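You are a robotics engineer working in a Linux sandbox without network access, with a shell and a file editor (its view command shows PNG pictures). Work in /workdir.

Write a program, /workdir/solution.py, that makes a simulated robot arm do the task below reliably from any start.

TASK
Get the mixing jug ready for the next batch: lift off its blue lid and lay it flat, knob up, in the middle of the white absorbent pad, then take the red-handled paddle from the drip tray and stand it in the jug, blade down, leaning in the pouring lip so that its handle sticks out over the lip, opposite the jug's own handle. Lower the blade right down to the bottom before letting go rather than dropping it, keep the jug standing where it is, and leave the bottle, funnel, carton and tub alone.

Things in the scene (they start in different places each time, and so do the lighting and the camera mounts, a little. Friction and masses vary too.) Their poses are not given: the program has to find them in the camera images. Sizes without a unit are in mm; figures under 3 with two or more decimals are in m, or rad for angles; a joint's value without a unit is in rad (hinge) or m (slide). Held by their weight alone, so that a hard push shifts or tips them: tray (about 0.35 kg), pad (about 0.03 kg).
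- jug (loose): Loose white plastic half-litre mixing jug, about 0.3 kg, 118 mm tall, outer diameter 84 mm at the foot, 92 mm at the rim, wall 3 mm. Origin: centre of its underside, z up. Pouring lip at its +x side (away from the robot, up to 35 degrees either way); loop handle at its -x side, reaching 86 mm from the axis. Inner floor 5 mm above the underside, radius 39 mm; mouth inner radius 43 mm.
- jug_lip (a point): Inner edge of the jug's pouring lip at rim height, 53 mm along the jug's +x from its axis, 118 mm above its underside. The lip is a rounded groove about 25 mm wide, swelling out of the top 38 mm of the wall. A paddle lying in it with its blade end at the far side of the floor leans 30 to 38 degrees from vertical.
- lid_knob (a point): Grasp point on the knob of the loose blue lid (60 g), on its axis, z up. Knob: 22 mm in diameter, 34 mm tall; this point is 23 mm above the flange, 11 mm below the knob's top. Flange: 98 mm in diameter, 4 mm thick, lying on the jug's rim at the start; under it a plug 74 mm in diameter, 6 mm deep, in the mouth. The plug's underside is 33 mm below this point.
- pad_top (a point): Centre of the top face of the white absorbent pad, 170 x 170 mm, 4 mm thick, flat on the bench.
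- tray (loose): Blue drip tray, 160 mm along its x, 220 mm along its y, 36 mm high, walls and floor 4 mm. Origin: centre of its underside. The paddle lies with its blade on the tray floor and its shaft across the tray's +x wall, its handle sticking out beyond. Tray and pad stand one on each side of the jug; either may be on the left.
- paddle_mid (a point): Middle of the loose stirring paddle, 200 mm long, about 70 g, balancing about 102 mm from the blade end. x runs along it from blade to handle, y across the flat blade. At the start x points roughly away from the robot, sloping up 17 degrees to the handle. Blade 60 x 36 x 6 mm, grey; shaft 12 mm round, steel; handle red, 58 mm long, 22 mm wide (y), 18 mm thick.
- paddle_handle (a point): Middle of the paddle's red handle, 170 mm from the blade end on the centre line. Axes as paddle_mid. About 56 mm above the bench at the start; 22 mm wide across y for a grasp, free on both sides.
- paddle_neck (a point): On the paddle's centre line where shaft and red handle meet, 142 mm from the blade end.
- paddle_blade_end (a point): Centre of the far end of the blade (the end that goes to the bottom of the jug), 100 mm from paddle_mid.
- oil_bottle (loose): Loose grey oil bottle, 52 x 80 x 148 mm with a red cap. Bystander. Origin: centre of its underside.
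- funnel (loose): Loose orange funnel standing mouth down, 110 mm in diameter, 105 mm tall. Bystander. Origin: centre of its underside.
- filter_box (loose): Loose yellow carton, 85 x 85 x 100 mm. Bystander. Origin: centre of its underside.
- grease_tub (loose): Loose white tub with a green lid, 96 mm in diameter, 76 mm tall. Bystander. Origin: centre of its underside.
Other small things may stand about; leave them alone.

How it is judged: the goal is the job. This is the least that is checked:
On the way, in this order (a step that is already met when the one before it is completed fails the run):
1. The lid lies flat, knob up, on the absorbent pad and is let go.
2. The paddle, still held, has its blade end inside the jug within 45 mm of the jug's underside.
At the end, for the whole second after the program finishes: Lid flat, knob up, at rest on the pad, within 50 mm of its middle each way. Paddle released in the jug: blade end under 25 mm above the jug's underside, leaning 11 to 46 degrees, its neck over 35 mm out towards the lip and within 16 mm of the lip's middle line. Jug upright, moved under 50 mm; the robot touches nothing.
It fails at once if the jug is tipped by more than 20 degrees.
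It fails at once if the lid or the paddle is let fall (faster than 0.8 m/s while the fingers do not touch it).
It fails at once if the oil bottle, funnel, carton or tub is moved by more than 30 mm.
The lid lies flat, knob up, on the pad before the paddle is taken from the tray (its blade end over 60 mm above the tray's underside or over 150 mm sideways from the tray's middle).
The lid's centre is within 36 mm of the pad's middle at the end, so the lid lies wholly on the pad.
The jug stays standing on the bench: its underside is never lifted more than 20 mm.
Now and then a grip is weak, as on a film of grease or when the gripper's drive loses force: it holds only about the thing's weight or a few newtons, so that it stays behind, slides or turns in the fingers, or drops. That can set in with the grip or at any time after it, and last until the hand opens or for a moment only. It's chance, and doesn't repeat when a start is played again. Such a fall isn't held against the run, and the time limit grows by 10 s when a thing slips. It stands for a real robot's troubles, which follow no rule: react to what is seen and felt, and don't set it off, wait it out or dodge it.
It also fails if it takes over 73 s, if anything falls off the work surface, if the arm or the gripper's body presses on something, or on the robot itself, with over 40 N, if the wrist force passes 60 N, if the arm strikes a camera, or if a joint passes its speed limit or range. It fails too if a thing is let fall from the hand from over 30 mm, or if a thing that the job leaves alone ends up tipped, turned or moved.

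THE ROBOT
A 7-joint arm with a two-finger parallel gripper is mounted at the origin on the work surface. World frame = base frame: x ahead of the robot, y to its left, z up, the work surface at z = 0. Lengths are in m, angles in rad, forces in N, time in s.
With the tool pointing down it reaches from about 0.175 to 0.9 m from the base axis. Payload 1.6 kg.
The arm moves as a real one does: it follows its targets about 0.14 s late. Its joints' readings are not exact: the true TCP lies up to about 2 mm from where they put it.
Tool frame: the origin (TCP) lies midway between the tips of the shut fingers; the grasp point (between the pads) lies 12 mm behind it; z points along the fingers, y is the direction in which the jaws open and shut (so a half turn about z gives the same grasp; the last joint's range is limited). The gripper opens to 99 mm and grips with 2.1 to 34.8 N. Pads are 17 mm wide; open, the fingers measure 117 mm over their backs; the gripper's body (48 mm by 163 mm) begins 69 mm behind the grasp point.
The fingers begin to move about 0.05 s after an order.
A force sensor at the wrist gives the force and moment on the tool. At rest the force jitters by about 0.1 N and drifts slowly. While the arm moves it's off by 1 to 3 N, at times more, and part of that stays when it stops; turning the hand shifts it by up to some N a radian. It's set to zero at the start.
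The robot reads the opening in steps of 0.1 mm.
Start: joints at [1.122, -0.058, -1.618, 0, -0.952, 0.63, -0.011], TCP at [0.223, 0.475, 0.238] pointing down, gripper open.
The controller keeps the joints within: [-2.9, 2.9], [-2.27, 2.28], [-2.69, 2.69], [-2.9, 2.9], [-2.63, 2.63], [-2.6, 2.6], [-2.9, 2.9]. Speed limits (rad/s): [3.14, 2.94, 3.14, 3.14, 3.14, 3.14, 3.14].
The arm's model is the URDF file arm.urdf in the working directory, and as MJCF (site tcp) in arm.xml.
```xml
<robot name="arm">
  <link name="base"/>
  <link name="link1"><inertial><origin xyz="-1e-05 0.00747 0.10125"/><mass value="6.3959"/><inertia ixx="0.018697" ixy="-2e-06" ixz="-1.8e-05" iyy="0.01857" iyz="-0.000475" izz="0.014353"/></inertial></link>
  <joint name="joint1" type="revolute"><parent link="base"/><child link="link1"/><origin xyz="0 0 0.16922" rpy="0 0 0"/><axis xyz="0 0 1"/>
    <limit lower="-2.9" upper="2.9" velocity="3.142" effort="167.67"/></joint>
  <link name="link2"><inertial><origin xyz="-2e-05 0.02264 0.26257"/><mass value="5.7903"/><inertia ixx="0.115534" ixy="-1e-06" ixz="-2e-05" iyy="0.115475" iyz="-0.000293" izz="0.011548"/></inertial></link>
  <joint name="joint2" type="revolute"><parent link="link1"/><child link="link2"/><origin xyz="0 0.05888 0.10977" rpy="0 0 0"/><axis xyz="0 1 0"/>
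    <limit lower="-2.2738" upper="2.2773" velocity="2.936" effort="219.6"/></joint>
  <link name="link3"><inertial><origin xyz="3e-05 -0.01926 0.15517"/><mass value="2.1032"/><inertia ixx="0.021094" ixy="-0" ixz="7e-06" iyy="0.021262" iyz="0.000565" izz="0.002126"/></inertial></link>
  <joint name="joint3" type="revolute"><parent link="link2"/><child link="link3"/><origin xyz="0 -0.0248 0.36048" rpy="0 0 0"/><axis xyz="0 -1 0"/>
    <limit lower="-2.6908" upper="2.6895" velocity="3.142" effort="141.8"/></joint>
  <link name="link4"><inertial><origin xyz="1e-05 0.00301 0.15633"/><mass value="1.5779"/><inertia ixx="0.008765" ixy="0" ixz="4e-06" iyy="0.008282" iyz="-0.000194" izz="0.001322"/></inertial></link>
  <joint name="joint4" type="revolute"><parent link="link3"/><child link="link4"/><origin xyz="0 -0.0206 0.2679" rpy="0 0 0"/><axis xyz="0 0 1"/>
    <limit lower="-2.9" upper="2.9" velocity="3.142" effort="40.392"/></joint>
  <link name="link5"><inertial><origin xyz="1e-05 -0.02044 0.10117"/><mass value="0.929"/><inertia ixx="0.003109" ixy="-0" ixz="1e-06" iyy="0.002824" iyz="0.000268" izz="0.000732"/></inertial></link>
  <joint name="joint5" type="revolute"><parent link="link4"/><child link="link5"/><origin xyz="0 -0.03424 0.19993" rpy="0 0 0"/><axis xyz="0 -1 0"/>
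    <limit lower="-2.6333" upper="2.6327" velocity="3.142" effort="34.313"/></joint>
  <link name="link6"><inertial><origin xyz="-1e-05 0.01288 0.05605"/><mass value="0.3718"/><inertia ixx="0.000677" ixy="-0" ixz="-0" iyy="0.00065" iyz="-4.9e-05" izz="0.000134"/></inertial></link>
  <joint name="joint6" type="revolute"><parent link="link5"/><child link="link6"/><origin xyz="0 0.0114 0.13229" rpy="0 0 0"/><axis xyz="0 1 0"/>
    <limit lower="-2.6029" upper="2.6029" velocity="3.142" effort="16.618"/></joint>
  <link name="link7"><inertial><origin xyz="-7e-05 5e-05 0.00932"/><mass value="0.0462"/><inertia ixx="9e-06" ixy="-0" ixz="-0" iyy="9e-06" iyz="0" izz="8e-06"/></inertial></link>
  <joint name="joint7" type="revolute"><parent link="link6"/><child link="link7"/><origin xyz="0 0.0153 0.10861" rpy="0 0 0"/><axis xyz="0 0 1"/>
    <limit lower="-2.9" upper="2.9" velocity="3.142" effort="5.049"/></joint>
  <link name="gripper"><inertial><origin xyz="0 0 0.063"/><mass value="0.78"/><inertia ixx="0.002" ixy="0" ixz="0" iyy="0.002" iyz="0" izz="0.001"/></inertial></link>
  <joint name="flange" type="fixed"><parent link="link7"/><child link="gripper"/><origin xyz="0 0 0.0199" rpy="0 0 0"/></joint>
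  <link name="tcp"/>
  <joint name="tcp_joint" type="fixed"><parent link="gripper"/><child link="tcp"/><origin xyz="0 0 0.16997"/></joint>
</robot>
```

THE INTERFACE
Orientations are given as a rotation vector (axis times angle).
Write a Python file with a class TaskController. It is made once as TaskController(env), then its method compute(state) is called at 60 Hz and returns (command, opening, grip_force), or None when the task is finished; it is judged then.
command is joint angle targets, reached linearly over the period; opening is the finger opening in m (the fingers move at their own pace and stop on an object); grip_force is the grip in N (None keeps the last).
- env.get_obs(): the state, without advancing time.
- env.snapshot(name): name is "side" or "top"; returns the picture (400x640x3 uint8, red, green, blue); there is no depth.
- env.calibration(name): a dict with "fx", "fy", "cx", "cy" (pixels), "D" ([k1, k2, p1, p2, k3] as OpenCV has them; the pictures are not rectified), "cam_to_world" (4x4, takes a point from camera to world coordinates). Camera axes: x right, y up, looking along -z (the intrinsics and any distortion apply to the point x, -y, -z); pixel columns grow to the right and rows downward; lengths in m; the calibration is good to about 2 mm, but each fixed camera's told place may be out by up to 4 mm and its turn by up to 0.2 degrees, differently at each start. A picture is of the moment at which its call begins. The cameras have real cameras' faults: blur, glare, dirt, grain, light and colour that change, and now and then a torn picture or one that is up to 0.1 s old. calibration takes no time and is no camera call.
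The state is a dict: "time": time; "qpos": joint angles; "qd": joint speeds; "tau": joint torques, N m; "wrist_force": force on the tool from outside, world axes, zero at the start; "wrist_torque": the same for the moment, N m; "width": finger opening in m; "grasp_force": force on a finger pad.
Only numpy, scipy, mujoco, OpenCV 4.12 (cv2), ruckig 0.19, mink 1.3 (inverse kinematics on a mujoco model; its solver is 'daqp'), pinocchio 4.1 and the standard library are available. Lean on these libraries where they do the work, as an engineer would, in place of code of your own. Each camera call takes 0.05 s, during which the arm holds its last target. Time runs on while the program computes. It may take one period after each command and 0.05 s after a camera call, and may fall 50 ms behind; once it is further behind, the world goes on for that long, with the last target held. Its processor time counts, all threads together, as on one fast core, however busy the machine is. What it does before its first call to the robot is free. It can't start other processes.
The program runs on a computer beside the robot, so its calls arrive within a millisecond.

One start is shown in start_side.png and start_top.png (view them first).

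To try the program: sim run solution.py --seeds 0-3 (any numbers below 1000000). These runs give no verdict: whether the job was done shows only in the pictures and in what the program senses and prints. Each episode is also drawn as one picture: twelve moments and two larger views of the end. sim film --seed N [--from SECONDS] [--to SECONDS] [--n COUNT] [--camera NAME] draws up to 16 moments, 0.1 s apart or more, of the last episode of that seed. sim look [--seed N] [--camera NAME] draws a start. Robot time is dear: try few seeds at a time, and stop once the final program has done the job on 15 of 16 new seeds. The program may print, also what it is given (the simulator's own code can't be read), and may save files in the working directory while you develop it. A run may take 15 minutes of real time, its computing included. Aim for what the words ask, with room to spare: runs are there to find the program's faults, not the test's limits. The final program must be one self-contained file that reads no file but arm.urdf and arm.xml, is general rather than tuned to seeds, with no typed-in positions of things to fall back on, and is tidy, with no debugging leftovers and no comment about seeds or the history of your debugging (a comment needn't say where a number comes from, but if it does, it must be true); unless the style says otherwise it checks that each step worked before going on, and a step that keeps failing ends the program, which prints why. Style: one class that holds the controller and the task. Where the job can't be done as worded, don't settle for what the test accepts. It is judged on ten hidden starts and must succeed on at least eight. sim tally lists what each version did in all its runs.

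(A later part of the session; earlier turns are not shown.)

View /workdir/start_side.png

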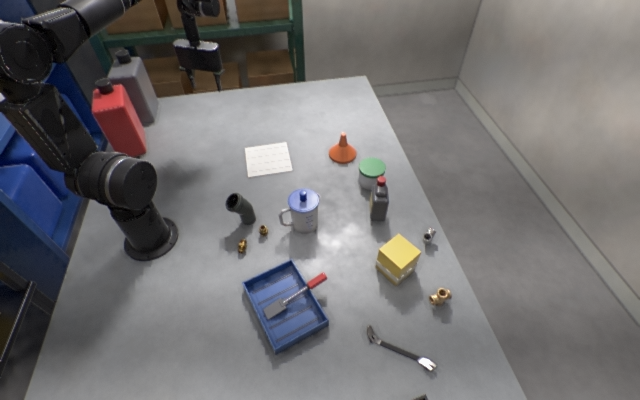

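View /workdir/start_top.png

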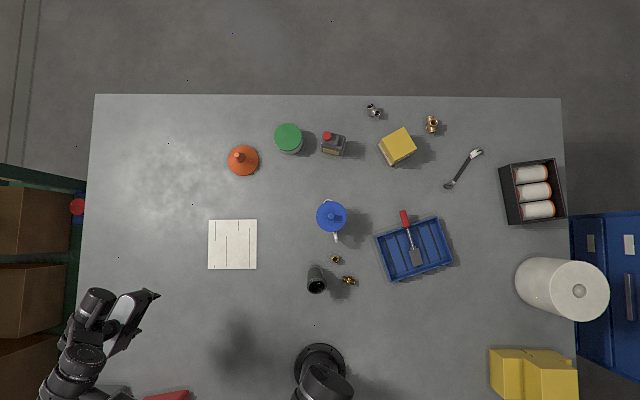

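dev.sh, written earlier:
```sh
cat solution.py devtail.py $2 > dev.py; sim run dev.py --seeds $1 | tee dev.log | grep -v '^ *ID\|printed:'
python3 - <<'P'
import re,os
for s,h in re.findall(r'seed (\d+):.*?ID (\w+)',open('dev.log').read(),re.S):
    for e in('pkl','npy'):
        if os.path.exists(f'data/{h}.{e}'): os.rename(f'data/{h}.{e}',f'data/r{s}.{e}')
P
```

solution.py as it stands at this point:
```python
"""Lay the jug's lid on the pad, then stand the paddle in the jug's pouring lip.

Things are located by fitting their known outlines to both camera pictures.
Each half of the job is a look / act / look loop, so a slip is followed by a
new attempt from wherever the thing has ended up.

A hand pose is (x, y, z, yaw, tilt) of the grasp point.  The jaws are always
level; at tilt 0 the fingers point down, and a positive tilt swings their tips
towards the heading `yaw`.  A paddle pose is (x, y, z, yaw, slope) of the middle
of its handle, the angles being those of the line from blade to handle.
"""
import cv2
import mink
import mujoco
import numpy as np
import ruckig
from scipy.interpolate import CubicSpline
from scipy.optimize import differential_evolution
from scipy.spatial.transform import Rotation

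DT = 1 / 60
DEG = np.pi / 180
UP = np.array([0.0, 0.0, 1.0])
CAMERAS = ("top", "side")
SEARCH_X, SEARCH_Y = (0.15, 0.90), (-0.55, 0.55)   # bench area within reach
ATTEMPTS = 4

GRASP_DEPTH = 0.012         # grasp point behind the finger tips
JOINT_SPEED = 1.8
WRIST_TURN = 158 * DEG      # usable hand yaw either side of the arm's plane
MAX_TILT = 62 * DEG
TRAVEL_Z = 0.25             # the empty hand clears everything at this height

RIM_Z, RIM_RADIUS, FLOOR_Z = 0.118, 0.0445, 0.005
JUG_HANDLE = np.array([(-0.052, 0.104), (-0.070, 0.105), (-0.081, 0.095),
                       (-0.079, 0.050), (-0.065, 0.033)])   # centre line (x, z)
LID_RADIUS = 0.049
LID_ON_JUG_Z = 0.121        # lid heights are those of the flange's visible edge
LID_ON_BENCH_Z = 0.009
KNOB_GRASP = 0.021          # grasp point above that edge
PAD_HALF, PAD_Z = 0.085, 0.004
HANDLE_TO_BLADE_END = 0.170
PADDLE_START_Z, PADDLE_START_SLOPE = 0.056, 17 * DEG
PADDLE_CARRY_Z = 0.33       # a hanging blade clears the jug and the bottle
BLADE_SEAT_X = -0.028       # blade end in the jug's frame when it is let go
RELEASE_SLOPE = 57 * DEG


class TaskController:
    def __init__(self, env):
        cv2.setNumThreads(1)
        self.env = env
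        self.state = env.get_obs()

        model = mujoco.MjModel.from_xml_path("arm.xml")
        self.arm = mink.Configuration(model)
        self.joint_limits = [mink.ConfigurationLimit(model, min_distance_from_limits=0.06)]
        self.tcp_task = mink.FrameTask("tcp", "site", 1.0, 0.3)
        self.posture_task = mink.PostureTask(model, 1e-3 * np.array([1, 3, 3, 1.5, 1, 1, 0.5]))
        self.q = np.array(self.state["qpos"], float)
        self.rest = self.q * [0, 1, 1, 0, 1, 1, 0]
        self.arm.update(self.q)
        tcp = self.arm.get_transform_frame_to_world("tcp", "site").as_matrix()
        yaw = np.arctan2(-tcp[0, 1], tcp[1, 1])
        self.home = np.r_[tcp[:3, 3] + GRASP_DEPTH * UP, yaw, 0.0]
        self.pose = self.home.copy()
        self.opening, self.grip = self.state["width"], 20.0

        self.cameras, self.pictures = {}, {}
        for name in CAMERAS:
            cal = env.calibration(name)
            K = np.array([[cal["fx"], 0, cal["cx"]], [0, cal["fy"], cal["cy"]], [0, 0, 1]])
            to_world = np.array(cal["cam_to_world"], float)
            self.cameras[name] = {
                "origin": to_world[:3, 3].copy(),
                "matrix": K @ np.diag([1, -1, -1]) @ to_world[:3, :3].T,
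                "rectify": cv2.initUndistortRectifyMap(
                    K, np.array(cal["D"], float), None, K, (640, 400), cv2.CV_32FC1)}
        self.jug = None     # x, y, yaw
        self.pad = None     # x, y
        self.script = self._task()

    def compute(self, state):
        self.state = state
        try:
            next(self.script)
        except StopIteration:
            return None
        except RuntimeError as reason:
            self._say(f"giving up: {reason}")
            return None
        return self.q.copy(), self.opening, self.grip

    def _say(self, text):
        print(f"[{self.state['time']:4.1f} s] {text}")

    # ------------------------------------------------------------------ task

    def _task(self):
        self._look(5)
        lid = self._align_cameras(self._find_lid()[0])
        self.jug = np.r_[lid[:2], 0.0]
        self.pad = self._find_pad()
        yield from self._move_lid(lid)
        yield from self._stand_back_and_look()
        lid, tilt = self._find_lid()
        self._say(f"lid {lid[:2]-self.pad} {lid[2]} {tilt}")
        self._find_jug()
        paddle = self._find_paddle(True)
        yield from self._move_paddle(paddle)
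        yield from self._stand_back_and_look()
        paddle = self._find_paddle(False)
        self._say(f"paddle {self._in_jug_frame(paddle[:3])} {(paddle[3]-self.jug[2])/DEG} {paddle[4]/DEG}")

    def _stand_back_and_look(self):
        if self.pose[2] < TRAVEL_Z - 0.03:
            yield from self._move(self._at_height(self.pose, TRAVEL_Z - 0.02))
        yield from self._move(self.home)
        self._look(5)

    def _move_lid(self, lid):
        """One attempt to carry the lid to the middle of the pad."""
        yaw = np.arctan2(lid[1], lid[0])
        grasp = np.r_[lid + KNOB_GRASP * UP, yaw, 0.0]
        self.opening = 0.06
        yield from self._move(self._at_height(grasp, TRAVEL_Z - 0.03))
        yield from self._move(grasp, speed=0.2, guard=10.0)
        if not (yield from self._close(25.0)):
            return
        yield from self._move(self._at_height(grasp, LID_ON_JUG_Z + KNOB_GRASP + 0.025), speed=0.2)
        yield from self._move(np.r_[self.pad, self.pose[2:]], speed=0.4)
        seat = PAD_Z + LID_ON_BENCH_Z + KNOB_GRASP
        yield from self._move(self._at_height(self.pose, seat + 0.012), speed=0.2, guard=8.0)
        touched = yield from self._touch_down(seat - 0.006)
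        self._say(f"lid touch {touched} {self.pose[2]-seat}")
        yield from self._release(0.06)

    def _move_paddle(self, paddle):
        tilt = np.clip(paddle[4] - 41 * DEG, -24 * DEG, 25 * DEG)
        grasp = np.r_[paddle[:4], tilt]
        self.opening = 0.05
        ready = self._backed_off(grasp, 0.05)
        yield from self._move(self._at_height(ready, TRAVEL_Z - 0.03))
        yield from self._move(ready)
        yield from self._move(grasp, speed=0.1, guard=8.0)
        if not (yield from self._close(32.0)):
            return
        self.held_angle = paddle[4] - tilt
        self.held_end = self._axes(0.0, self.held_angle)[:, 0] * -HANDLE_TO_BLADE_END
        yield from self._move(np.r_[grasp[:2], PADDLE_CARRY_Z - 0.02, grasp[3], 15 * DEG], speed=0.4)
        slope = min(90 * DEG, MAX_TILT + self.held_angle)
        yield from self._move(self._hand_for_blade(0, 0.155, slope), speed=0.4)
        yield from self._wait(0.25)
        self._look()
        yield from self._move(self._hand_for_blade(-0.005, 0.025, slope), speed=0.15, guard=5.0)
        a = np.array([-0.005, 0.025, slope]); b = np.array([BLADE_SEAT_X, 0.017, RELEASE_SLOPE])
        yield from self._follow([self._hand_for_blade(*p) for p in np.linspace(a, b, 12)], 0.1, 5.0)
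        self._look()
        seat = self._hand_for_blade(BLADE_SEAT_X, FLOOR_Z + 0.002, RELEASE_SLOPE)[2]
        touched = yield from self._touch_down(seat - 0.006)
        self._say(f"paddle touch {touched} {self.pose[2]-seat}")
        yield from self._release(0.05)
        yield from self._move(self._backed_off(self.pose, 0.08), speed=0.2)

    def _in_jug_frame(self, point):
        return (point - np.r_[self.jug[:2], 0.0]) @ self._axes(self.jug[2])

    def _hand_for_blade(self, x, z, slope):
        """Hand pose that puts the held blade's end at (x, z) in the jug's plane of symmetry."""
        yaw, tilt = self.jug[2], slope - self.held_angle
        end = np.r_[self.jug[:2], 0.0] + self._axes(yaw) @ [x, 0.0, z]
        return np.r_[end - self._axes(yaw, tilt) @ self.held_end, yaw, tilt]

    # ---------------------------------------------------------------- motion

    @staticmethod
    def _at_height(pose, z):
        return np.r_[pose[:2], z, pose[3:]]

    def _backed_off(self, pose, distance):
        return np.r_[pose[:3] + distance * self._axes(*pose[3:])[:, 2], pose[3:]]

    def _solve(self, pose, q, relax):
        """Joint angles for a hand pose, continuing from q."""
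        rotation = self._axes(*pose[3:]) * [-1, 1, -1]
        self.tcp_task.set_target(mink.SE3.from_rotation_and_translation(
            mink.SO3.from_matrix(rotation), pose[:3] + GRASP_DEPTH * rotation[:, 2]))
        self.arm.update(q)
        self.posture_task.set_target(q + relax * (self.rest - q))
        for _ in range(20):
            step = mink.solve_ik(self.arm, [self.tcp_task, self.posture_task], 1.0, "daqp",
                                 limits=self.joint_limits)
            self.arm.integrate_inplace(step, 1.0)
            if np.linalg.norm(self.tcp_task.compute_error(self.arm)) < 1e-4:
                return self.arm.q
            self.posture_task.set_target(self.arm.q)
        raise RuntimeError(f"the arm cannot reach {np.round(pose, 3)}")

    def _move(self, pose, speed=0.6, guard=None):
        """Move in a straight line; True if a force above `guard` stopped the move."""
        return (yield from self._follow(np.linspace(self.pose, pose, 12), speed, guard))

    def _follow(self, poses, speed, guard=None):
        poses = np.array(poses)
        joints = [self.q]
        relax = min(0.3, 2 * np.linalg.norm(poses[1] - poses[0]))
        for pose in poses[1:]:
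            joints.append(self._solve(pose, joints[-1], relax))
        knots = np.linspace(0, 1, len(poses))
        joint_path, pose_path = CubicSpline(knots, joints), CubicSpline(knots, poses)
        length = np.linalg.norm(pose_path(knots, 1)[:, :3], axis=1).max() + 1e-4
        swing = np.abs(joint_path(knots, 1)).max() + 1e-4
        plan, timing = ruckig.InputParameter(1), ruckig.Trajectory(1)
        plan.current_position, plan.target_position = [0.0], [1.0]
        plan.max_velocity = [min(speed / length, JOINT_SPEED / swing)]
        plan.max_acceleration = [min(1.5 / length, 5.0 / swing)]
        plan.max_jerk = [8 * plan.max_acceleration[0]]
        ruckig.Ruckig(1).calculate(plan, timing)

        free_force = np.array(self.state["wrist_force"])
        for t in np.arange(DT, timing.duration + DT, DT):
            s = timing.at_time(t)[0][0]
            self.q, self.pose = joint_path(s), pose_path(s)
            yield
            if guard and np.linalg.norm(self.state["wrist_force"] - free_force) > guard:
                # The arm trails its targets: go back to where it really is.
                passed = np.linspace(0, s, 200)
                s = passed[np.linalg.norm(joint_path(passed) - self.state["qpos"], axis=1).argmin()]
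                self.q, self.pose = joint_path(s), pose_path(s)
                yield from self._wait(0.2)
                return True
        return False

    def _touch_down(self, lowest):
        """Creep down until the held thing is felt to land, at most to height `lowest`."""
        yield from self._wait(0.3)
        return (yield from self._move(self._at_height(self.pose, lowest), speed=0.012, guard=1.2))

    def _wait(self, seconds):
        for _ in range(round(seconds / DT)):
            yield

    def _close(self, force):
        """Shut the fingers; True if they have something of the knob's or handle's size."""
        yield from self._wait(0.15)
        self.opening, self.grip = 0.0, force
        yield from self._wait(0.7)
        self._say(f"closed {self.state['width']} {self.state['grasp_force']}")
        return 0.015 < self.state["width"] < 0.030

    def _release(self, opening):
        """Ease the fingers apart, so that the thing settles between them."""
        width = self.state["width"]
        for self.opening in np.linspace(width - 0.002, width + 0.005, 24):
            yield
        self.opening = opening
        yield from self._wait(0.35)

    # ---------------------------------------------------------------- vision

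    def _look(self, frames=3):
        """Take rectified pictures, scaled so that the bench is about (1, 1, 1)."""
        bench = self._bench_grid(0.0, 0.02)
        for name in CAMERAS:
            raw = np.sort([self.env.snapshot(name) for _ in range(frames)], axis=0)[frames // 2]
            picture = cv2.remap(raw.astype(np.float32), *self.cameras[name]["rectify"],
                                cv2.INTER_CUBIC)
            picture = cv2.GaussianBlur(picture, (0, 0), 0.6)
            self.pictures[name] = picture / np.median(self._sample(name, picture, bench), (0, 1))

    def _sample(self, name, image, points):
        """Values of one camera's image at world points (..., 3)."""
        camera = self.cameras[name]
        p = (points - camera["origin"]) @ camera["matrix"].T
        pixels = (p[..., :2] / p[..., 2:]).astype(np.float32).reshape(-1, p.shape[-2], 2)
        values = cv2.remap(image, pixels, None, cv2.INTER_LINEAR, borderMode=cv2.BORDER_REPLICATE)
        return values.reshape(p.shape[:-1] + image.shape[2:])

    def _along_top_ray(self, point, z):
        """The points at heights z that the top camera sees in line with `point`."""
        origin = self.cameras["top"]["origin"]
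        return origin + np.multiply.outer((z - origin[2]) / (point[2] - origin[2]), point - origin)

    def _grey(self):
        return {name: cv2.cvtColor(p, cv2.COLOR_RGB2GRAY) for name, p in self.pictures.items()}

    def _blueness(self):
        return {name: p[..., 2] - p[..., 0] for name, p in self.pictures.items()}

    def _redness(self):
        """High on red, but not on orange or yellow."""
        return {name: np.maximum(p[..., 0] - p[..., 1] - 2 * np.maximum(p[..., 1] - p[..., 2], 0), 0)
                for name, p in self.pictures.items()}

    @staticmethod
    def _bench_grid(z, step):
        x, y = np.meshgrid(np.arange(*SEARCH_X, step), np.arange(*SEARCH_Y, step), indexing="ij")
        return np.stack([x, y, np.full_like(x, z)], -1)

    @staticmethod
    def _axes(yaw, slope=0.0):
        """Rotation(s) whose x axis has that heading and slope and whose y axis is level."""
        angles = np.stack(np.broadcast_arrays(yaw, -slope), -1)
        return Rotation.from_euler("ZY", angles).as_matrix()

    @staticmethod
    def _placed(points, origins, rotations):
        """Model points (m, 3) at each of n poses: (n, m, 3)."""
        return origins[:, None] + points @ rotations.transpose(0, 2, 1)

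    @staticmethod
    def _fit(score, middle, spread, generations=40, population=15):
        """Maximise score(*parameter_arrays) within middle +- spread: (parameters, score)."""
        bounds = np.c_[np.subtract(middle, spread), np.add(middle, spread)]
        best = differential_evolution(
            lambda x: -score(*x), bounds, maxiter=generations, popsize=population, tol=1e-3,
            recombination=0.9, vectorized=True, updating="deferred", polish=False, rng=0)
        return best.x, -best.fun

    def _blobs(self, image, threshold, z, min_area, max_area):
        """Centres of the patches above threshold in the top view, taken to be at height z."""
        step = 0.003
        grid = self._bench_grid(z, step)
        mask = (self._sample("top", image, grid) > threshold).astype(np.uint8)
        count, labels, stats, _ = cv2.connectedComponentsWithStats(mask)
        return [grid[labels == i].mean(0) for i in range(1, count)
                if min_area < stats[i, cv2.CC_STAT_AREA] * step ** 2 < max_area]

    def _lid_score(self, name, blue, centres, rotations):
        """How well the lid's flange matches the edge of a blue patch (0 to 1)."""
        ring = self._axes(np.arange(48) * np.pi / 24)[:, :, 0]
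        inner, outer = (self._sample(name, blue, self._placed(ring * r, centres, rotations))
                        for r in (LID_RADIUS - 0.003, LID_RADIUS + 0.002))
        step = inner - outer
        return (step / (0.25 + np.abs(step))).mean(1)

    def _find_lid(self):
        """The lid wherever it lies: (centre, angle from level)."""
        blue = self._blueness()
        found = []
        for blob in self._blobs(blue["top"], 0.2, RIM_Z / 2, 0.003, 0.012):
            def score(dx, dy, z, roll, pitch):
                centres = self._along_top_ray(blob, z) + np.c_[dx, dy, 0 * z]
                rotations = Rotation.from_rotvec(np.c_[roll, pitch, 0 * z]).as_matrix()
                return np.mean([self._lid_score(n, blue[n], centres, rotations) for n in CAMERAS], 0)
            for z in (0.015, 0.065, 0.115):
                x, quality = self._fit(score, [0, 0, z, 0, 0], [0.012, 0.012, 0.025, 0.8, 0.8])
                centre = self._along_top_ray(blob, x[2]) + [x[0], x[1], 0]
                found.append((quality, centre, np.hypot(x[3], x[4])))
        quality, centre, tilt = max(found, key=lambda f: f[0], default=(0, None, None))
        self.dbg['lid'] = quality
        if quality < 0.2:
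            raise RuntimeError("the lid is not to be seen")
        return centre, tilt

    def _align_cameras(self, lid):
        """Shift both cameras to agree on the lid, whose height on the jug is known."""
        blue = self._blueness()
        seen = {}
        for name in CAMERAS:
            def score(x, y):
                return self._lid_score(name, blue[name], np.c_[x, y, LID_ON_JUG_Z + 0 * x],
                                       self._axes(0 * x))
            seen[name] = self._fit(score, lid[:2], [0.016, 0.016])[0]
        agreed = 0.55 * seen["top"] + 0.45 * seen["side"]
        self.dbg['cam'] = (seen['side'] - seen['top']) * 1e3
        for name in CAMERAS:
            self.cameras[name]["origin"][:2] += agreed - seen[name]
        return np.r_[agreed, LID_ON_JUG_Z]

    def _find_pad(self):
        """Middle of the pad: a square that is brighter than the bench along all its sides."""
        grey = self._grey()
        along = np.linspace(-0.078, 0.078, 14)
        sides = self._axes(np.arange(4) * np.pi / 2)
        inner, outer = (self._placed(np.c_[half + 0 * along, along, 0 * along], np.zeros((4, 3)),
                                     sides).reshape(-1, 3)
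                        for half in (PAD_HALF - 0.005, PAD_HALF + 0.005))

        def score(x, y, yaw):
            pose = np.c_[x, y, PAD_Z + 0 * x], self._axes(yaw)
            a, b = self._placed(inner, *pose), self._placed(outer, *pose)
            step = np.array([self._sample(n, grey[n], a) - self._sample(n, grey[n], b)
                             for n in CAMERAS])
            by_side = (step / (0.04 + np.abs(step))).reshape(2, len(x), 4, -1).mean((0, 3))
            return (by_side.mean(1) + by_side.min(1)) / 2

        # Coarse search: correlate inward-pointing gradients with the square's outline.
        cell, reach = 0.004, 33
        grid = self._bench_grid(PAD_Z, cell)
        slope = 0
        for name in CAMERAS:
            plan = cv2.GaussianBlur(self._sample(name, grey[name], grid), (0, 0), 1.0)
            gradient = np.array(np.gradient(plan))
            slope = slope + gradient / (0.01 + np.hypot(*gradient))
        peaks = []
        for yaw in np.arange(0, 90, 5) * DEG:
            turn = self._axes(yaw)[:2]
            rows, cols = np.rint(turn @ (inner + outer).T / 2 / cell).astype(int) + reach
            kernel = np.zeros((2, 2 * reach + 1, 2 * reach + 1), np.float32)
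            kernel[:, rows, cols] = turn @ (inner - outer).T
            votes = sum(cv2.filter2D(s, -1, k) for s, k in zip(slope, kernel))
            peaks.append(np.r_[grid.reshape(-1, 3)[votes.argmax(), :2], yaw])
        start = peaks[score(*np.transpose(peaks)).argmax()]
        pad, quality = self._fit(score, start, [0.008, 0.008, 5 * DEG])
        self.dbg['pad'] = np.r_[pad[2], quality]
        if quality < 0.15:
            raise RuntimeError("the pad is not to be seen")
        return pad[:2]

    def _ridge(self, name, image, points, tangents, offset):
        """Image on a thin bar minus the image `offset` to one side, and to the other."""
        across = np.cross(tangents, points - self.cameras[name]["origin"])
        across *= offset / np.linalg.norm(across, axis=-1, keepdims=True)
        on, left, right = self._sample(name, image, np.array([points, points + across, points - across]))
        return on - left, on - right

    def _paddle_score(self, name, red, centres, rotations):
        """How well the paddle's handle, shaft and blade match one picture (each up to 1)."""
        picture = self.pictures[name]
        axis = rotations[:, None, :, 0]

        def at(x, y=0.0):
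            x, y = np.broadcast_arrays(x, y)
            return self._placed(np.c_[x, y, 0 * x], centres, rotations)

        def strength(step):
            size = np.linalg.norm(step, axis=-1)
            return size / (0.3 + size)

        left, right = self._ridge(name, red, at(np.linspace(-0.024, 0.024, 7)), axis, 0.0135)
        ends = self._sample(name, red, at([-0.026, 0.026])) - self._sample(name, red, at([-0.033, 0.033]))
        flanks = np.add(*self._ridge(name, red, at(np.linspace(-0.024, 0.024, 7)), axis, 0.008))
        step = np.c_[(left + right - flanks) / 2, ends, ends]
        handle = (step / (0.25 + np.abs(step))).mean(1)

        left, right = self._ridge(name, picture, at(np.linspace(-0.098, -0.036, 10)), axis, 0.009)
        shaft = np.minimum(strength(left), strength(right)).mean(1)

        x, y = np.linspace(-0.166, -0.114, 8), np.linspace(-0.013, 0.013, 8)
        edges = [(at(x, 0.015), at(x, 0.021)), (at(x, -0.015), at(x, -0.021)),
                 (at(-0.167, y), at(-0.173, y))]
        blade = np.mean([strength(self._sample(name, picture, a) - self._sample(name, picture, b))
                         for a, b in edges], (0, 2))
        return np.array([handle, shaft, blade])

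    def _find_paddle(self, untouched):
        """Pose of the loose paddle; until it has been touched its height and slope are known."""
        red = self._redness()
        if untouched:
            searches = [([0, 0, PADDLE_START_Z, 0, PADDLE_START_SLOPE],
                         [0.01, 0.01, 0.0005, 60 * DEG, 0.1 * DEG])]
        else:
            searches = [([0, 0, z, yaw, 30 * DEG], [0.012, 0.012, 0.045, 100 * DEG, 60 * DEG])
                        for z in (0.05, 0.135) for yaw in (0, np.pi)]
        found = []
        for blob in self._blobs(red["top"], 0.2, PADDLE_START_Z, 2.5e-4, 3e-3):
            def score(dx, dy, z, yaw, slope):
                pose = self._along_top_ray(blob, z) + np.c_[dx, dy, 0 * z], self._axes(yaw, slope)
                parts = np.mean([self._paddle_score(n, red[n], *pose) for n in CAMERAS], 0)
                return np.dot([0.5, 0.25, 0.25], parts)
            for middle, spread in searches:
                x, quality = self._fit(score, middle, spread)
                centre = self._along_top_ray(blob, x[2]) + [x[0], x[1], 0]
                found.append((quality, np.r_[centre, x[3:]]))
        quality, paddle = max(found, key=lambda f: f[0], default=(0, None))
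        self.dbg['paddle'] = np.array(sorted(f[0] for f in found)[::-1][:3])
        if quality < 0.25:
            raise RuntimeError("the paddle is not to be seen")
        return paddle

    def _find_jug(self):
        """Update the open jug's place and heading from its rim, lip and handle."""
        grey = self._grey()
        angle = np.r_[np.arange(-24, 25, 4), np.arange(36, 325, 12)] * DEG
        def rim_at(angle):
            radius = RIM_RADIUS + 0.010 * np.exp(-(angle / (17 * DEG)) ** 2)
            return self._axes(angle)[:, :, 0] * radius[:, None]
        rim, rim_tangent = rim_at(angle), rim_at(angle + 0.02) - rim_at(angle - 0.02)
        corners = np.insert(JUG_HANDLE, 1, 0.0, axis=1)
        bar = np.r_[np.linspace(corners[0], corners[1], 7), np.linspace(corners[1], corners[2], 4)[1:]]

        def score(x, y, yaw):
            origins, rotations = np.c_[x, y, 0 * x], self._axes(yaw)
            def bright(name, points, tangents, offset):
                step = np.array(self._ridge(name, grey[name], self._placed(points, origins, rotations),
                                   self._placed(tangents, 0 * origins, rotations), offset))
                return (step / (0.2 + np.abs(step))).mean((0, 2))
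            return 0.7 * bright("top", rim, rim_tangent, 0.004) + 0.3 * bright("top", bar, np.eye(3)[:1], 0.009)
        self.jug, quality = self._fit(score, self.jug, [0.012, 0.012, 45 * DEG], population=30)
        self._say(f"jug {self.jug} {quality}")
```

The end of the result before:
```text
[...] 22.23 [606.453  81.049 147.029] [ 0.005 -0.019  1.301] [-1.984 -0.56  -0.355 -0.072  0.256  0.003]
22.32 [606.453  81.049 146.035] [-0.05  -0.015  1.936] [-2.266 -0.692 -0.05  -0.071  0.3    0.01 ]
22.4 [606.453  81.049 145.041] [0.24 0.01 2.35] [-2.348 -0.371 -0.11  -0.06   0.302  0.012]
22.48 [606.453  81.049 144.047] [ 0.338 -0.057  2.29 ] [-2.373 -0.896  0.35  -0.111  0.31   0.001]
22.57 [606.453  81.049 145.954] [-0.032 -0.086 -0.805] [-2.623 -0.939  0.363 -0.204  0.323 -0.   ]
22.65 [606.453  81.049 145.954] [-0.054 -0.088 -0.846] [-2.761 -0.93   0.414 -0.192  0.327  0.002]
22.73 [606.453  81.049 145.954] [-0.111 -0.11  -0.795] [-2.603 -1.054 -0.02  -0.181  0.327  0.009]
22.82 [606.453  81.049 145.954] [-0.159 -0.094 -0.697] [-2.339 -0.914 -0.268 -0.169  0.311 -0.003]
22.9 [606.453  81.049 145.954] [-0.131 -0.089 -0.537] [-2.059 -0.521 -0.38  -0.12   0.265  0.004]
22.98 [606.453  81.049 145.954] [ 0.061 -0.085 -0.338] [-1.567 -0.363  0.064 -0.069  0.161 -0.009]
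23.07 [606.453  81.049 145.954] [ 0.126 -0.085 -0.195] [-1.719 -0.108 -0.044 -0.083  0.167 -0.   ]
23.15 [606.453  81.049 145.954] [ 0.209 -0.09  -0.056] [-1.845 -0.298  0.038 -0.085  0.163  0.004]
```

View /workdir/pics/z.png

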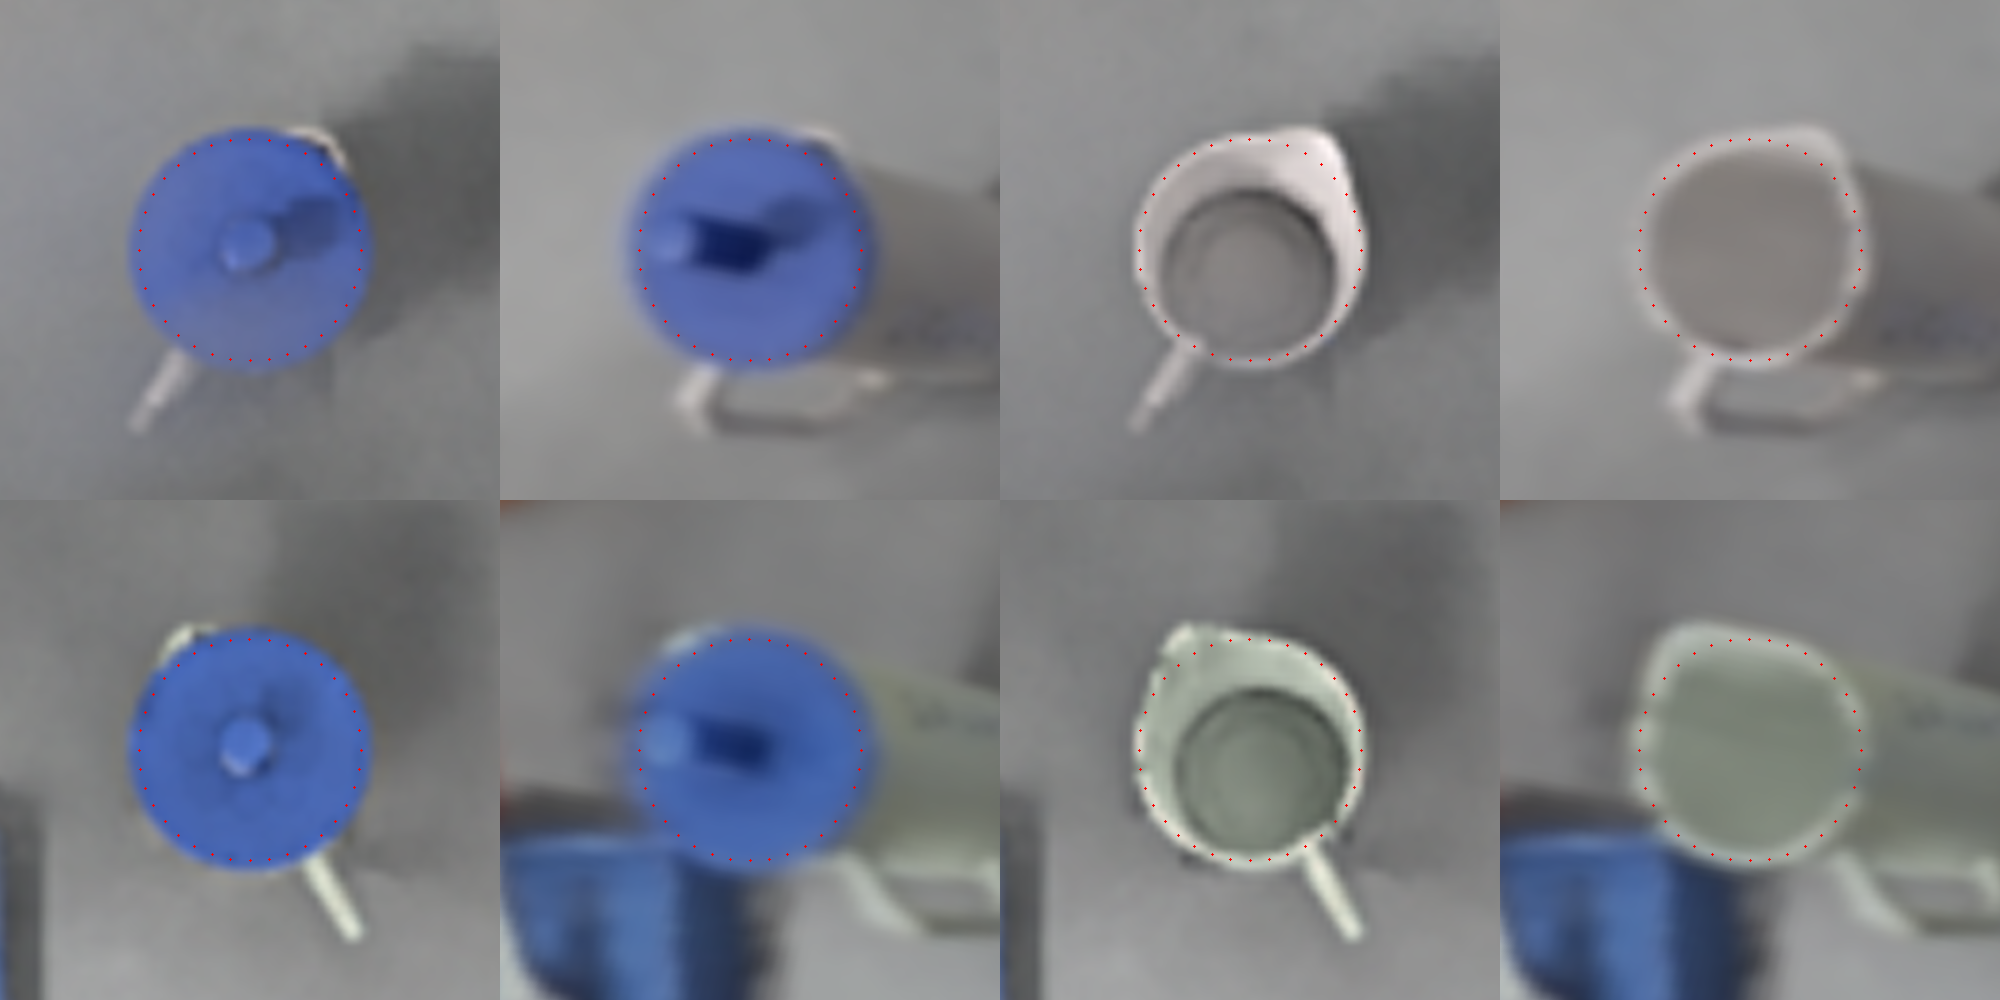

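```bash
cd /workdir; cat > task.txt <<'E'

    def _task(self):
        self._look(5)
        lid, normal = self._align_cameras(self._find_lid()[0]), UP
        self.jug = np.r_[lid[:2], 0.0]
        self._find_pad()
        lid_tries = paddle_tries = 0
        lowered = False
        while True:
            if not self._lid_is_on_pad(lid, normal):
                lid_tries += 1
                if lid_tries > ATTEMPTS:
                    raise RuntimeError(f"the lid is not on the pad after {ATTEMPTS} tries")
                yield from self._move_lid(lid, normal, retry=lid_tries > 1)
            else:
                self._find_jug()
                paddle = self._find_paddle(untouched=paddle_tries == 0)
                if lowered and self._paddle_is_in_lip(paddle):
                    return self._say("done")
                paddle_tries += 1
                if paddle_tries > ATTEMPTS:
                    raise RuntimeError(f"the paddle is not in the lip after {ATTEMPTS} tries")
                lowered = ((yield from self._pick_paddle(paddle, retry=paddle_tries > 1))
                           and (yield from self._stand_paddle_in_jug()))
            yield from self._stand_back()
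            self._look(5)
            self._find_pad()
            lid, normal = self._find_lid()

    def _lid_is_on_pad(self, lid, normal):
        off = np.linalg.norm(lid[:2] - self.pad)
        tilt = np.arccos(normal[2])
        self._say(f"lid: {off * 1e3:.0f} mm from the pad's middle, {lid[2] * 1e3:.0f} mm up, "
                  f"{tilt / DEG:.0f} deg from level")
        return off < 0.02 and lid[2] < PAD_Z + LID_ON_BENCH_Z + 0.012 and tilt < 20 * DEG

    def _paddle_is_in_lip(self, paddle):
        out, across, up = self._in_jug_frame(paddle[:3])
        lean = 90 - paddle[4] / DEG
        self._say(f"paddle's handle: {out * 1e3:.0f} mm out, {across * 1e3:.0f} mm off the lip's "
                  f"line, {up * 1e3:.0f} mm up, leaning {lean:.0f} deg")
        return 0.048 < out < 0.08 and abs(across) < 0.013 and 0.135 < up < 0.17 and 17 < lean < 50

    def _in_jug_frame(self, point):
        return (point - np.r_[self.jug[:2], 0.0]) @ self._axes(self.jug[2])

    def _from_jug_frame(self, points):
        return np.r_[self.jug[:2], 0.0] + points @ self._axes(self.jug[2]).T

    def _move_lid(self, lid, normal, retry):
        """One attempt to carry the lid to the middle of the pad."""
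        facing = np.arctan2(lid[1], lid[0])
        if normal[2] > np.cos(15 * DEG):
            normal = UP
            turns = [(facing + turn * DEG, 0.0) for turn in (0, 30, -30, 60, -60, 90)]
        else:
            yaw = facing + (np.arctan2(normal[1], normal[0]) - facing + np.pi / 2) % np.pi - np.pi / 2
            turns = [(yaw, -np.arcsin(normal @ self._axes(yaw)[:, 0]))]
        knob = self._at_height(lid, max(lid[2], LID_ON_BENCH_Z)) + KNOB_GRASP * normal
        if not (yield from self._grasp([np.r_[knob, turn] for turn in turns], 0.055, retry)):
            return

        yield from self._move(self._at_height(self.pose, LID_CARRY_Z), 0.25)
        yield from self._wait(0.25)
        if self._holding():
            above = np.r_[self.pad, LID_CARRY_Z, self.pose[3], 0.0]
            yield from self._move(above, 0.4)
        if not self._holding():
            return self._say("the lid slipped out of the fingers")

        seat = self._at_height(above, PAD_Z + LID_ON_BENCH_Z + KNOB_GRASP)
        if not (yield from self._lower_onto(seat, 0.026)):
            self._say("the lid was not felt to land")
        yield from self._release()

    def _pick_paddle(self, paddle, retry):
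        """Take the paddle by its handle and lift it clear; True if it came along."""
        handle, yaw, slope = paddle[:3], paddle[3], paddle[4]
        axis = self._axes(yaw, slope)[:, 0]
        end = handle - HANDLE_TO_BLADE_END * axis
        in_jug = slope > 40 * DEG and np.linalg.norm(end[:2] - self.jug[:2]) < 0.06
        facing = np.arctan2(handle[1], handle[0])
        turn = (yaw - facing + np.pi) % (2 * np.pi) - np.pi
        if in_jug and abs(turn) > 90 * DEG:
            turn, slope = turn - np.copysign(np.pi, turn), np.pi - slope
        yaw = facing + np.clip(turn, -WRIST_TURN, WRIST_TURN)

        # Tilting the hand back now leaves it room to tilt forward until the paddle hangs.
        tilts = [max(slope - 90 * DEG, 0.0)] if in_jug else [-24 * DEG, -12 * DEG, 0.0]
        spots = [handle + shift * axis for shift in (0.0, 0.015)]
        grasps = [np.r_[spot[:2], max(spot[2], LOWEST_GRASP_Z), yaw, tilt]
                  for tilt in tilts for spot in spots]
        if not (yield from self._grasp(grasps, 0.044, retry)):
            return False
        self.held_angle = slope - self.pose[4]
        self.held_end = (end - self.pose[:3]) @ self._axes(*self.pose[3:]) * [1, 0, 1]

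        if in_jug:
            yield from self._swing_blade(np.r_[self.jug[:2], 0.04], 90 * DEG)
            yield from self._swing_blade(np.r_[self.jug[:2], BLADE_CARRY_Z], 90 * DEG)
        else:
            tilt = 15 * DEG if abs(turn) < 90 * DEG else 0.0
            raised = self._hand_for_blade(BLADE_CARRY_Z * UP, yaw, self.held_angle + tilt)
            yield from self._move(np.r_[self.pose[:2], max(raised[2], HANDLE_CARRY_Z), yaw, tilt], 0.4)
        if not self._holding():
            self._say("the paddle slipped out of the fingers")
        return self._holding()

    def _stand_paddle_in_jug(self):
        """Stand the held paddle on the jug's floor and lean it in the lip; True if let go there."""
        yaw = self.jug[2]
        for _ in range(2 * ATTEMPTS):
            slope = min(90 * DEG, self.held_angle + MAX_TILT)
            yield from self._move(self._hand_for_blade(np.r_[self.jug[:2], BLADE_CARRY_Z], yaw, slope), 0.4)
            yield from self._wait(0.3)
            if not self._holding():
                self._say("the paddle slipped out of the fingers")
                return False
            if self._update_held_paddle():
                continue

            # Held across the handle's thickness, the blade stands edge-on to the lip.
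            half_depth, seat_x = (0.018, -0.014) if self.state["width"] < 0.0195 else (0.003, BLADE_SEAT_X)
            seat = self._from_jug_frame(np.array([seat_x, 0.0, FLOOR_Z + half_depth * np.cos(slope)]))
            landed = yield from self._lower_onto(self._hand_for_blade(seat, yaw, slope), 0.035, 0.15)
            if landed:
                break
            self._say("the blade was not felt to reach the jug's floor")
        else:
            raise RuntimeError("the paddle cannot be lowered into the jug")

        # The floor's height tells how far the blade really reaches beyond the fingers.
        self.held_end += (seat[2] - self._blade_end()[2]) * UP @ self._axes(*self.pose[3:])
        yield from self._swing_blade(seat + 0.001 * UP, slope)
        seat[2] = FLOOR_Z + half_depth * np.cos(RELEASE_SLOPE)
        yield from self._swing_blade(seat + 0.0015 * UP, RELEASE_SLOPE)
        yield from self._wait(0.25)
        yield from self._move(self._at_height(self.pose, self.pose[2] - 0.003), CREEP_SPEED, TOUCH_FORCE)
        yield from self._release()
        return True

    def _blade_end(self):
        return self.pose[:3] + self._axes(*self.pose[3:]) @ self.held_end

    def _hand_for_blade(self, end, yaw, slope):
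        """Hand pose that gives the held paddle this blade end, heading and slope."""
        tilt = slope - self.held_angle
        return np.r_[end - self._axes(yaw, tilt) @ self.held_end, yaw, tilt]

    def _swing_blade(self, end, slope):
        """Take the blade's end straight to `end` while the paddle turns to `slope`."""
        start = np.r_[self._blade_end(), self.pose[4] + self.held_angle]
        yield from self._follow([self._hand_for_blade(p[:3], self.pose[3], p[3])
                                 for p in np.linspace(start, np.r_[end, slope], 12)], 0.12)

    # -------------------------------------------------------------- handling

    def _holding(self):
        return self.opening == 0 and 0.014 < self.state["width"] < 0.030

    def _clears_jug(self, pose):
        """True if the gripper's body keeps off the jug at this pose."""
        rim = 0.048 * self._axes(np.arange(24) * np.pi / 12)[:, :, 0] + RIM_Z * UP
        points = self._from_jug_frame(np.r_[rim, JUG_HANDLE, [(0.056, 0.0, RIM_Z)]])
        x, y, z = ((points - pose[:3]) @ self._axes(*pose[3:])).T
        return not np.any((abs(x) < 0.034) & (abs(y) < 0.092) & (z > 0.06))

    def _grasp(self, grasps, opening, wary):
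        """Take the first grasp that has room, feeling the way if `wary`; True if it holds."""
        grasp = next(filter(self._clears_jug, grasps), None)
        if grasp is None:
            raise RuntimeError("the thing to pick up lies too close to the jug for the gripper")
        self.opening = opening
        ready = self._backed_off(grasp, 0.04)
        yield from self._move(self._at_height(ready, TRAVEL_Z))
        if not (yield from self._move(ready, 0.15 if wary else 0.4, BUMP_FORCE)):
            yield from self._move(grasp, FEEL_SPEED if wary else 0.12, BUMP_FORCE)
        if np.linalg.norm(self.pose[:3] - grasp[:3]) < 0.008:
            yield from self._wait(0.2)
            for _ in range(2):
                self.opening = 0.0
                yield from self._wait(0.45)
                if not self._holding():
                    break
                if self.state["grasp_force"] > GRIP_FORCE / 2:
                    return True
                self._say("the grip is weak: taking hold again")
                self.opening = opening
                yield from self._wait(0.4)
        self._say("the grasp failed")
        self.opening = opening
        yield from self._wait(0.3)
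        yield from self._move(self._backed_off(self.pose, 0.04), 0.2)
        return False

    def _lower_onto(self, seat, slack, moment=np.inf):
        """Lower the held thing, which may have slid down by `slack`; True if it is felt to land."""
        if (yield from self._move(self._at_height(seat, seat[2] + slack), 0.15, BUMP_FORCE, moment)):
            return False
        yield from self._wait(0.2)
        stopped = ((yield from self._move(self._at_height(seat, seat[2] + 0.005), FEEL_SPEED, 1.5 * TOUCH_FORCE))
                   or (yield from self._move(self._at_height(seat, seat[2] - 0.012), CREEP_SPEED, TOUCH_FORCE)))
        return stopped and self._holding()

    def _release(self):
        """Ease the fingers apart, so that the thing settles between them, and back away."""
        if self._holding():
            width = self.state["width"]
            for opening in np.linspace(width - 0.002, width + 0.005, 24):
                self.opening = opening
                yield
            self.opening = 0.05
            yield from self._wait(0.3)
        yield from self._move(self._backed_off(self.pose, 0.06), 0.25)

    def _stand_back(self):
        """Leave both cameras a clear view."""
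        if self.pose[2] < TRAVEL_Z:
            yield from self._move(self._at_height(self.pose, TRAVEL_Z))
        yield from self._move(self.home)

E
cat > jug.txt <<'E'
    def _find_jug(self):
        """Update the open jug's place and heading from its bright rim, lip and handle."""
        grey = self._grey()
        angle = np.r_[-32:33:4, 40:321:10] * DEG
        radius = RIM_RADIUS + 0.010 * np.exp(-(angle / (19 * DEG)) ** 2)
        rim = self._axes(angle)[:, :, 0] * radius[:, None] + RIM_Z * UP
        bar = np.linspace(JUG_HANDLE[0], JUG_HANDLE[1:3].mean(0), 10)

        def score(x, y, yaw):
            pose = np.c_[x, y, 0 * x], self._axes(yaw)

            def bright(name, line, offset):
                points = self._placed(line, *pose)
                step = np.array(self._ridge(name, grey[name], points, np.gradient(points, axis=1), offset))
                return (step / (0.2 + np.abs(step))).mean((0, 2))
            return (0.4 * bright("top", rim, 0.004) + 0.4 * bright("side", rim, 0.005)
                    + 0.2 * bright("top", bar, 0.009))

        jug, quality = self._fit(score, self.jug, [0.02, 0.02, 45 * DEG], population=100)
        self.dbg['jug'] = quality
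        if quality < 0.06:
            raise RuntimeError("the jug is not to be seen where it stood")
        self._say(f"jug: {np.linalg.norm(jug[:2] - self.jug[:2]) * 1e3:.1f} mm from where it was "
                  f"last seen, lip at {jug[2] / DEG:.1f} deg")
        self.jug = jug

    def _update_held_paddle(self):
        """See how the paddle hangs in the fingers; True if it has turned or shifted."""
        before = self.pictures["side"]
        now = self._picture("side", 3)
        images = now, now - before
        yaw, slope = self.pose[3], self.pose[4] + self.held_angle
        handle = self._blade_end() + HANDLE_TO_BLADE_END * self._axes(yaw, slope)[:, 0]
        along = np.linspace(-0.160, -0.040, 25)
        on_blade = along < -0.110

        def axis_points(slopes, shifts, distances):
            rotations = self._axes(yaw, slopes)
            origins = handle + shifts[:, None] * rotations[:, :, 2]
            return self._placed(np.outer(distances, [1, 0, 0]), origins, rotations), rotations

        def score(slopes, shifts):
            points, rotations = axis_points(slopes, shifts, along)
            sight = np.abs((points - self.cameras["side"]["origin"]) @ rotations)[..., 1:]
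            blade_half = sight @ [0.003, 0.018] / np.linalg.norm(sight, axis=-1)
            offset = np.where(on_blade, blade_half, 0.006)[..., None] + 0.003
            # An edge counts if it shows now and did not show in the empty scene.
            steps = [self._ridge("side", image, points, rotations[:, None, :, 0], offset)
                     for image in images]
            size = np.linalg.norm(steps, axis=-1).min((0, 1))
            return (size / (0.15 + size)).mean(1)

        low, high = slope - 25 * DEG, 170 * DEG
        best, quality = self._fit(score, [(low + high) / 2, 0], [(high - low) / 2, 0.012], population=150)
        end = axis_points(best[:1], best[1:], [-HANDLE_TO_BLADE_END])[0][0, 0]
        expected = self._fit(score, [slope, 0], [2 * DEG, 0.004])[1]
        self.dbg['held'] = np.r_[(best[0] - slope) / DEG, best[1] * 1e3, quality, expected, ((end - self._blade_end()) @ self._axes(yaw))[0] * 1e3]
        if quality < 0.2 or quality < 1.15 * expected:
            return False
        self._say(f"the paddle has turned {(best[0] - slope) / DEG:.0f} deg in the fingers")
        self.held_angle = best[0] - self.pose[4]
        self.held_end = (end - self.pose[:3]) @ self._axes(*self.pose[3:])
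        return True
E
python3 - <<'E'
import re
s=open('solution.py').read()
def between(a,b,t):
    global s
    i=s.index(a);j=s.index(b,i) if b else len(s);s=s[:i]+t+s[j:]
def rep(a,b):
    global s
    assert a in s,a;s=s.replace(a,b)
between("\n    def _task","    # ---------------------------------------------------------------- motion",open('task.txt').read())
between("    def _find_jug",None,open('jug.txt').read())
between("    def _touch_down","    def _wait","")
between("    def _close","    # ---------------------------------------------------------------- vision","")
between("    def _move(","        poses = np.array",'''    def _move(self, pose, speed=0.6, force=np.inf, moment=np.inf):
        return (yield from self._follow(np.linspace(self.pose, pose, 12), speed, force, moment))

    def _follow(self, poses, speed, force=np.inf, moment=np.inf):
        """Pass through the poses; True if stopped by that change of wrist force or moment."""
''')
between("        free_force =","                # The arm trails",'''        free = np.mean(self.wrenches, 0)
        for t in np.arange(DT, timing.duration + DT, DT):
            s = timing.at_time(t)[0][0]
            self.q, self.pose = joint_path(s), pose_path(s)
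            yield
            felt = (self.wrenches[-1] + self.wrenches[-2]) / 2 - free
            if np.linalg.norm(felt[:3]) > force or np.linalg.norm(felt[3:]) > moment:
''')
rep("        self.state = state\n",'        self.state = state\n        self.wrenches.append(np.r_[state["wrist_force"], state["wrist_torque"]])\n')
rep("import cv2\n","from collections import deque\n\nimport cv2\n")
rep('self.opening, self.grip = self.state["width"], 20.0','self.opening = self.state["width"]\n        self.wrenches = deque(maxlen=6)')
rep("self.opening, self.grip\n","self.opening, GRIP_FORCE\n")
rep("        self.pad = None     # x, y\n","        self.pad = None     # x, y\n        self.held_angle = None      # the held paddle's slope minus the hand's tilt\n        self.held_end = None        # its blade end in the hand's axes\n")
between("    def _look","    def _sample",'''    def _look(self, frames):
        self.pictures = {name: self._picture(name, frames) for name in CAMERAS}

    def _picture(self, name, frames):
        """Median of some frames, rectified and scaled so that the bench is about (1, 1, 1)."""
        raw = np.median([self.env.snapshot(name) for _ in range(frames)], axis=0)
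        picture = cv2.remap(raw.astype(np.float32), *self.cameras[name]["rectify"], cv2.INTER_CUBIC)
        picture = cv2.GaussianBlur(picture, (0, 0), 0.6)
        return picture / np.median(self._sample(name, picture, self._bench_grid(0.0, 0.02)), (0, 1))

''')
between("TRAVEL_Z =","\n\nclass",'''TRAVEL_Z = 0.22             # the empty hand clears everything at this height
LOWEST_GRASP_Z = 0.018      # keeps the finger tips off the bench
GRIP_FORCE = 22.0
FEEL_SPEED, CREEP_SPEED = 0.025, 0.01
BUMP_FORCE, TOUCH_FORCE = 6.0, 1.1

RIM_Z, RIM_RADIUS, FLOOR_Z = 0.118, 0.0445, 0.005
JUG_HANDLE = np.array([(-0.052, 0, 0.104), (-0.070, 0, 0.105), (-0.086, 0, 0.095)])   # top bar
LID_RADIUS = 0.049
LID_ON_JUG_Z = 0.121        # lid heights are those of the flange's visible edge
LID_ON_BENCH_Z = 0.009
KNOB_GRASP = 0.021          # grasp point above that edge
LID_CARRY_Z = 0.18
PAD_HALF, PAD_Z = 0.085, 0.004
HANDLE_TO_BLADE_END = 0.170
PADDLE_START_Z, PADDLE_START_SLOPE = 0.056, 17 * DEG
BLADE_CARRY_Z = 0.158       # above the jug and the bottle
HANDLE_CARRY_Z = BLADE_CARRY_Z + HANDLE_TO_BLADE_END
BLADE_SEAT_X = -0.026       # blade end on the jug's floor, just short of the far wall
RELEASE_SLOPE = 59 * DEG    # shaft just short of the lip
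''')
rep('''            raised = self._hand_for_blade(BLADE_CARRY_Z * UP, yaw, self.held_angle + tilt)
''','');rep("max(raised[2], HANDLE_CARRY_Z)","HANDLE_CARRY_Z")
rep("(centre, angle from level)","(centre, upward normal)");rep("centre, np.hypot(x[3], x[4])))","centre, Rotation.from_rotvec([x[3], x[4], 0]).apply(UP)))")
rep("quality, centre, tilt =","quality, centre, normal =");rep("return centre, tilt","return centre, normal")
rep("        return pad[:2]","        self.pad = pad[:2]");rep('"""Middle of the pad: a','"""Locate the pad: a')
open('solution.py','w').write(s)

s=open('devtail.py').read()
between("    def _look","    def compute",'''    def rec(s,kind):
        d={n:dict(cal=s.env.calibration(n),imgs=s.env.buf[n],origin=s.cameras[n]['origin'].copy()) for n in CAMERAS}
        d.update(kind=kind,t=s.state['time'],pose=s.pose.copy(),jug=s.jug,held=(s.held_angle,np.copy(s.held_end)))
        s.looks.append(d)
    def _look(s,*a):
        s.env.buf={n:[] for n in CAMERAS}; s.rec('look'); super()._look(*a)
    def _update_held_paddle(s):
        s.env.buf={n:[] for n in CAMERAS}; s.rec('held'); r=super()._update_held_paddle(); print('      held',s.dbg.get('held')); return r
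    def _lower_onto(s,seat,*a):
        r=yield from super()._lower_onto(seat,*a); print('      lowered',r,round((s.pose[2]-seat[2])*1e3,1),'t',round(s.state['time'],1),s.state['width'],round(s.state['grasp_force'],1)); return r
''')
open('devtail.py','w').write(s)
E
bash dev.sh 0,2,5,11
```

```text
seed 0: ran (32.03 s, 1.95 s of it while the program computed)
  peaks (forces smoothed over 0.04 s; joint_speed as a share of its limit): {'wrist_N': 8.36, 'joint_speed': 0.57}
    [ 0.0 s] lid: 361 mm from the pad's middle, 121 mm up, 0 deg from level
          lowered True 0.1 t 9.0 0.02145 22.0
    [11.9 s] lid: 1 mm from the pad's middle, 12 mm up, 1 deg from level
    [11.9 s] jug: 2.0 mm from where it was last seen, lip at -33.0 deg
          held [-1.9747 -6.0506  0.8556  0.8517  0.1891]
          lowered True 2.2 t 23.8 0.02189 21.8
    [29.0 s] lid: 1 mm from the pad's middle, 12 mm up, 1 deg from level
    [29.0 s] jug: 0.7 mm from where it was last seen, lip at -33.1 deg
    [29.0 s] paddle's handle: 67 mm out, 0 mm off the lip's line, 147 mm up, leaning 37 deg
    [29.0 s] done
seed 2: ran (31.42 s, 1.92 s of it while the program computed)
  peaks (forces smoothed over 0.04 s; joint_speed as a share of its limit): {'wrist_N': 7.3, 'joint_speed': 0.56}
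    [ 0.0 s] lid: 339 mm from the pad's middle, 121 mm up, 0 deg from level
          lowered True -0.1 t 8.9 0.021670000000000002 12.3
    [11.9 s] lid: 1 mm from the pad's middle, 12 mm up, 1 deg from level
    [11.9 s] jug: 1.6 mm from where it was last seen, lip at -28.0 deg
          held [ 3.5902 -3.3886  0.8855  0.8622 14.0273]
          lowered True 7.0 t 23.2 0.02189 22.0
    [28.4 s] lid: 1 mm from the pad's middle, 12 mm up, 2 deg from level
    [28.4 s] jug: 0.6 mm from where it was last seen, lip at -28.5 deg
    [28.4 s] paddle's handle: 66 mm out, -0 mm off the lip's line, 149 mm up, leaning 40 deg
    [28.4 s] done
seed 5: ran (32.04 s, 1.91 s of it while the program computed)
  peaks (forces smoothed over 0.04 s; joint_speed as a share of its limit): {'wrist_N': 9.0, 'joint_speed': 0.53}
    [ 0.0 s] lid: 332 mm from the pad's middle, 121 mm up, 0 deg from level
          lowered True -0.0 t 8.8 0.02145 22.0
    [11.8 s] lid: 0 mm from the pad's middle, 11 mm up, 1 deg from level
    [11.8 s] jug: 1.6 mm from where it was last seen, lip at -14.5 deg
          held [-2.9401 -5.8326  0.8019  0.7992 -2.8948]
          lowered True 0.9 t 23.5 0.02189 21.8
    [29.1 s] lid: 1 mm from the pad's middle, 10 mm up, 2 deg from level
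    [29.1 s] jug: 0.4 mm from where it was last seen, lip at -14.8 deg
    [29.1 s] paddle's handle: 66 mm out, 0 mm off the lip's line, 147 mm up, leaning 38 deg
    [29.1 s] done
seed 11: ran (31.44 s, 1.96 s of it while the program computed)
  peaks (forces smoothed over 0.04 s; joint_speed as a share of its limit): {'wrist_N': 8.1, 'joint_speed': 0.55}
    [ 0.0 s] lid: 313 mm from the pad's middle, 121 mm up, 0 deg from level
          lowered True 0.2 t 8.8 0.02145 22.0
    [12.8 s] lid: 1 mm from the pad's middle, 10 mm up, 4 deg from level
    [12.8 s] jug: 1.6 mm from where it was last seen, lip at -31.5 deg
          held [ 0.8127  4.2864  0.5639  0.5635 -1.8747]
          lowered True -0.9 t 23.3 0.02189 22.0
    [28.4 s] lid: 1 mm from the pad's middle, 9 mm up, 2 deg from level
    [28.4 s] jug: 0.4 mm from where it was last seen, lip at -32.2 deg
    [28.4 s] paddle's handle: 67 mm out, 0 mm off the lip's line, 148 mm up, leaning 38 deg
    [28.4 s] done
seed 0 drawn, picture: /workdir/pics/film_30_0.png
seed 2 drawn, picture: /workdir/pics/film_30_2.png
seed 5 drawn, picture: /workdir/pics/film_30_5.png
seed 11 drawn, picture: /workdir/pics/film_30_11.png
4 run
```

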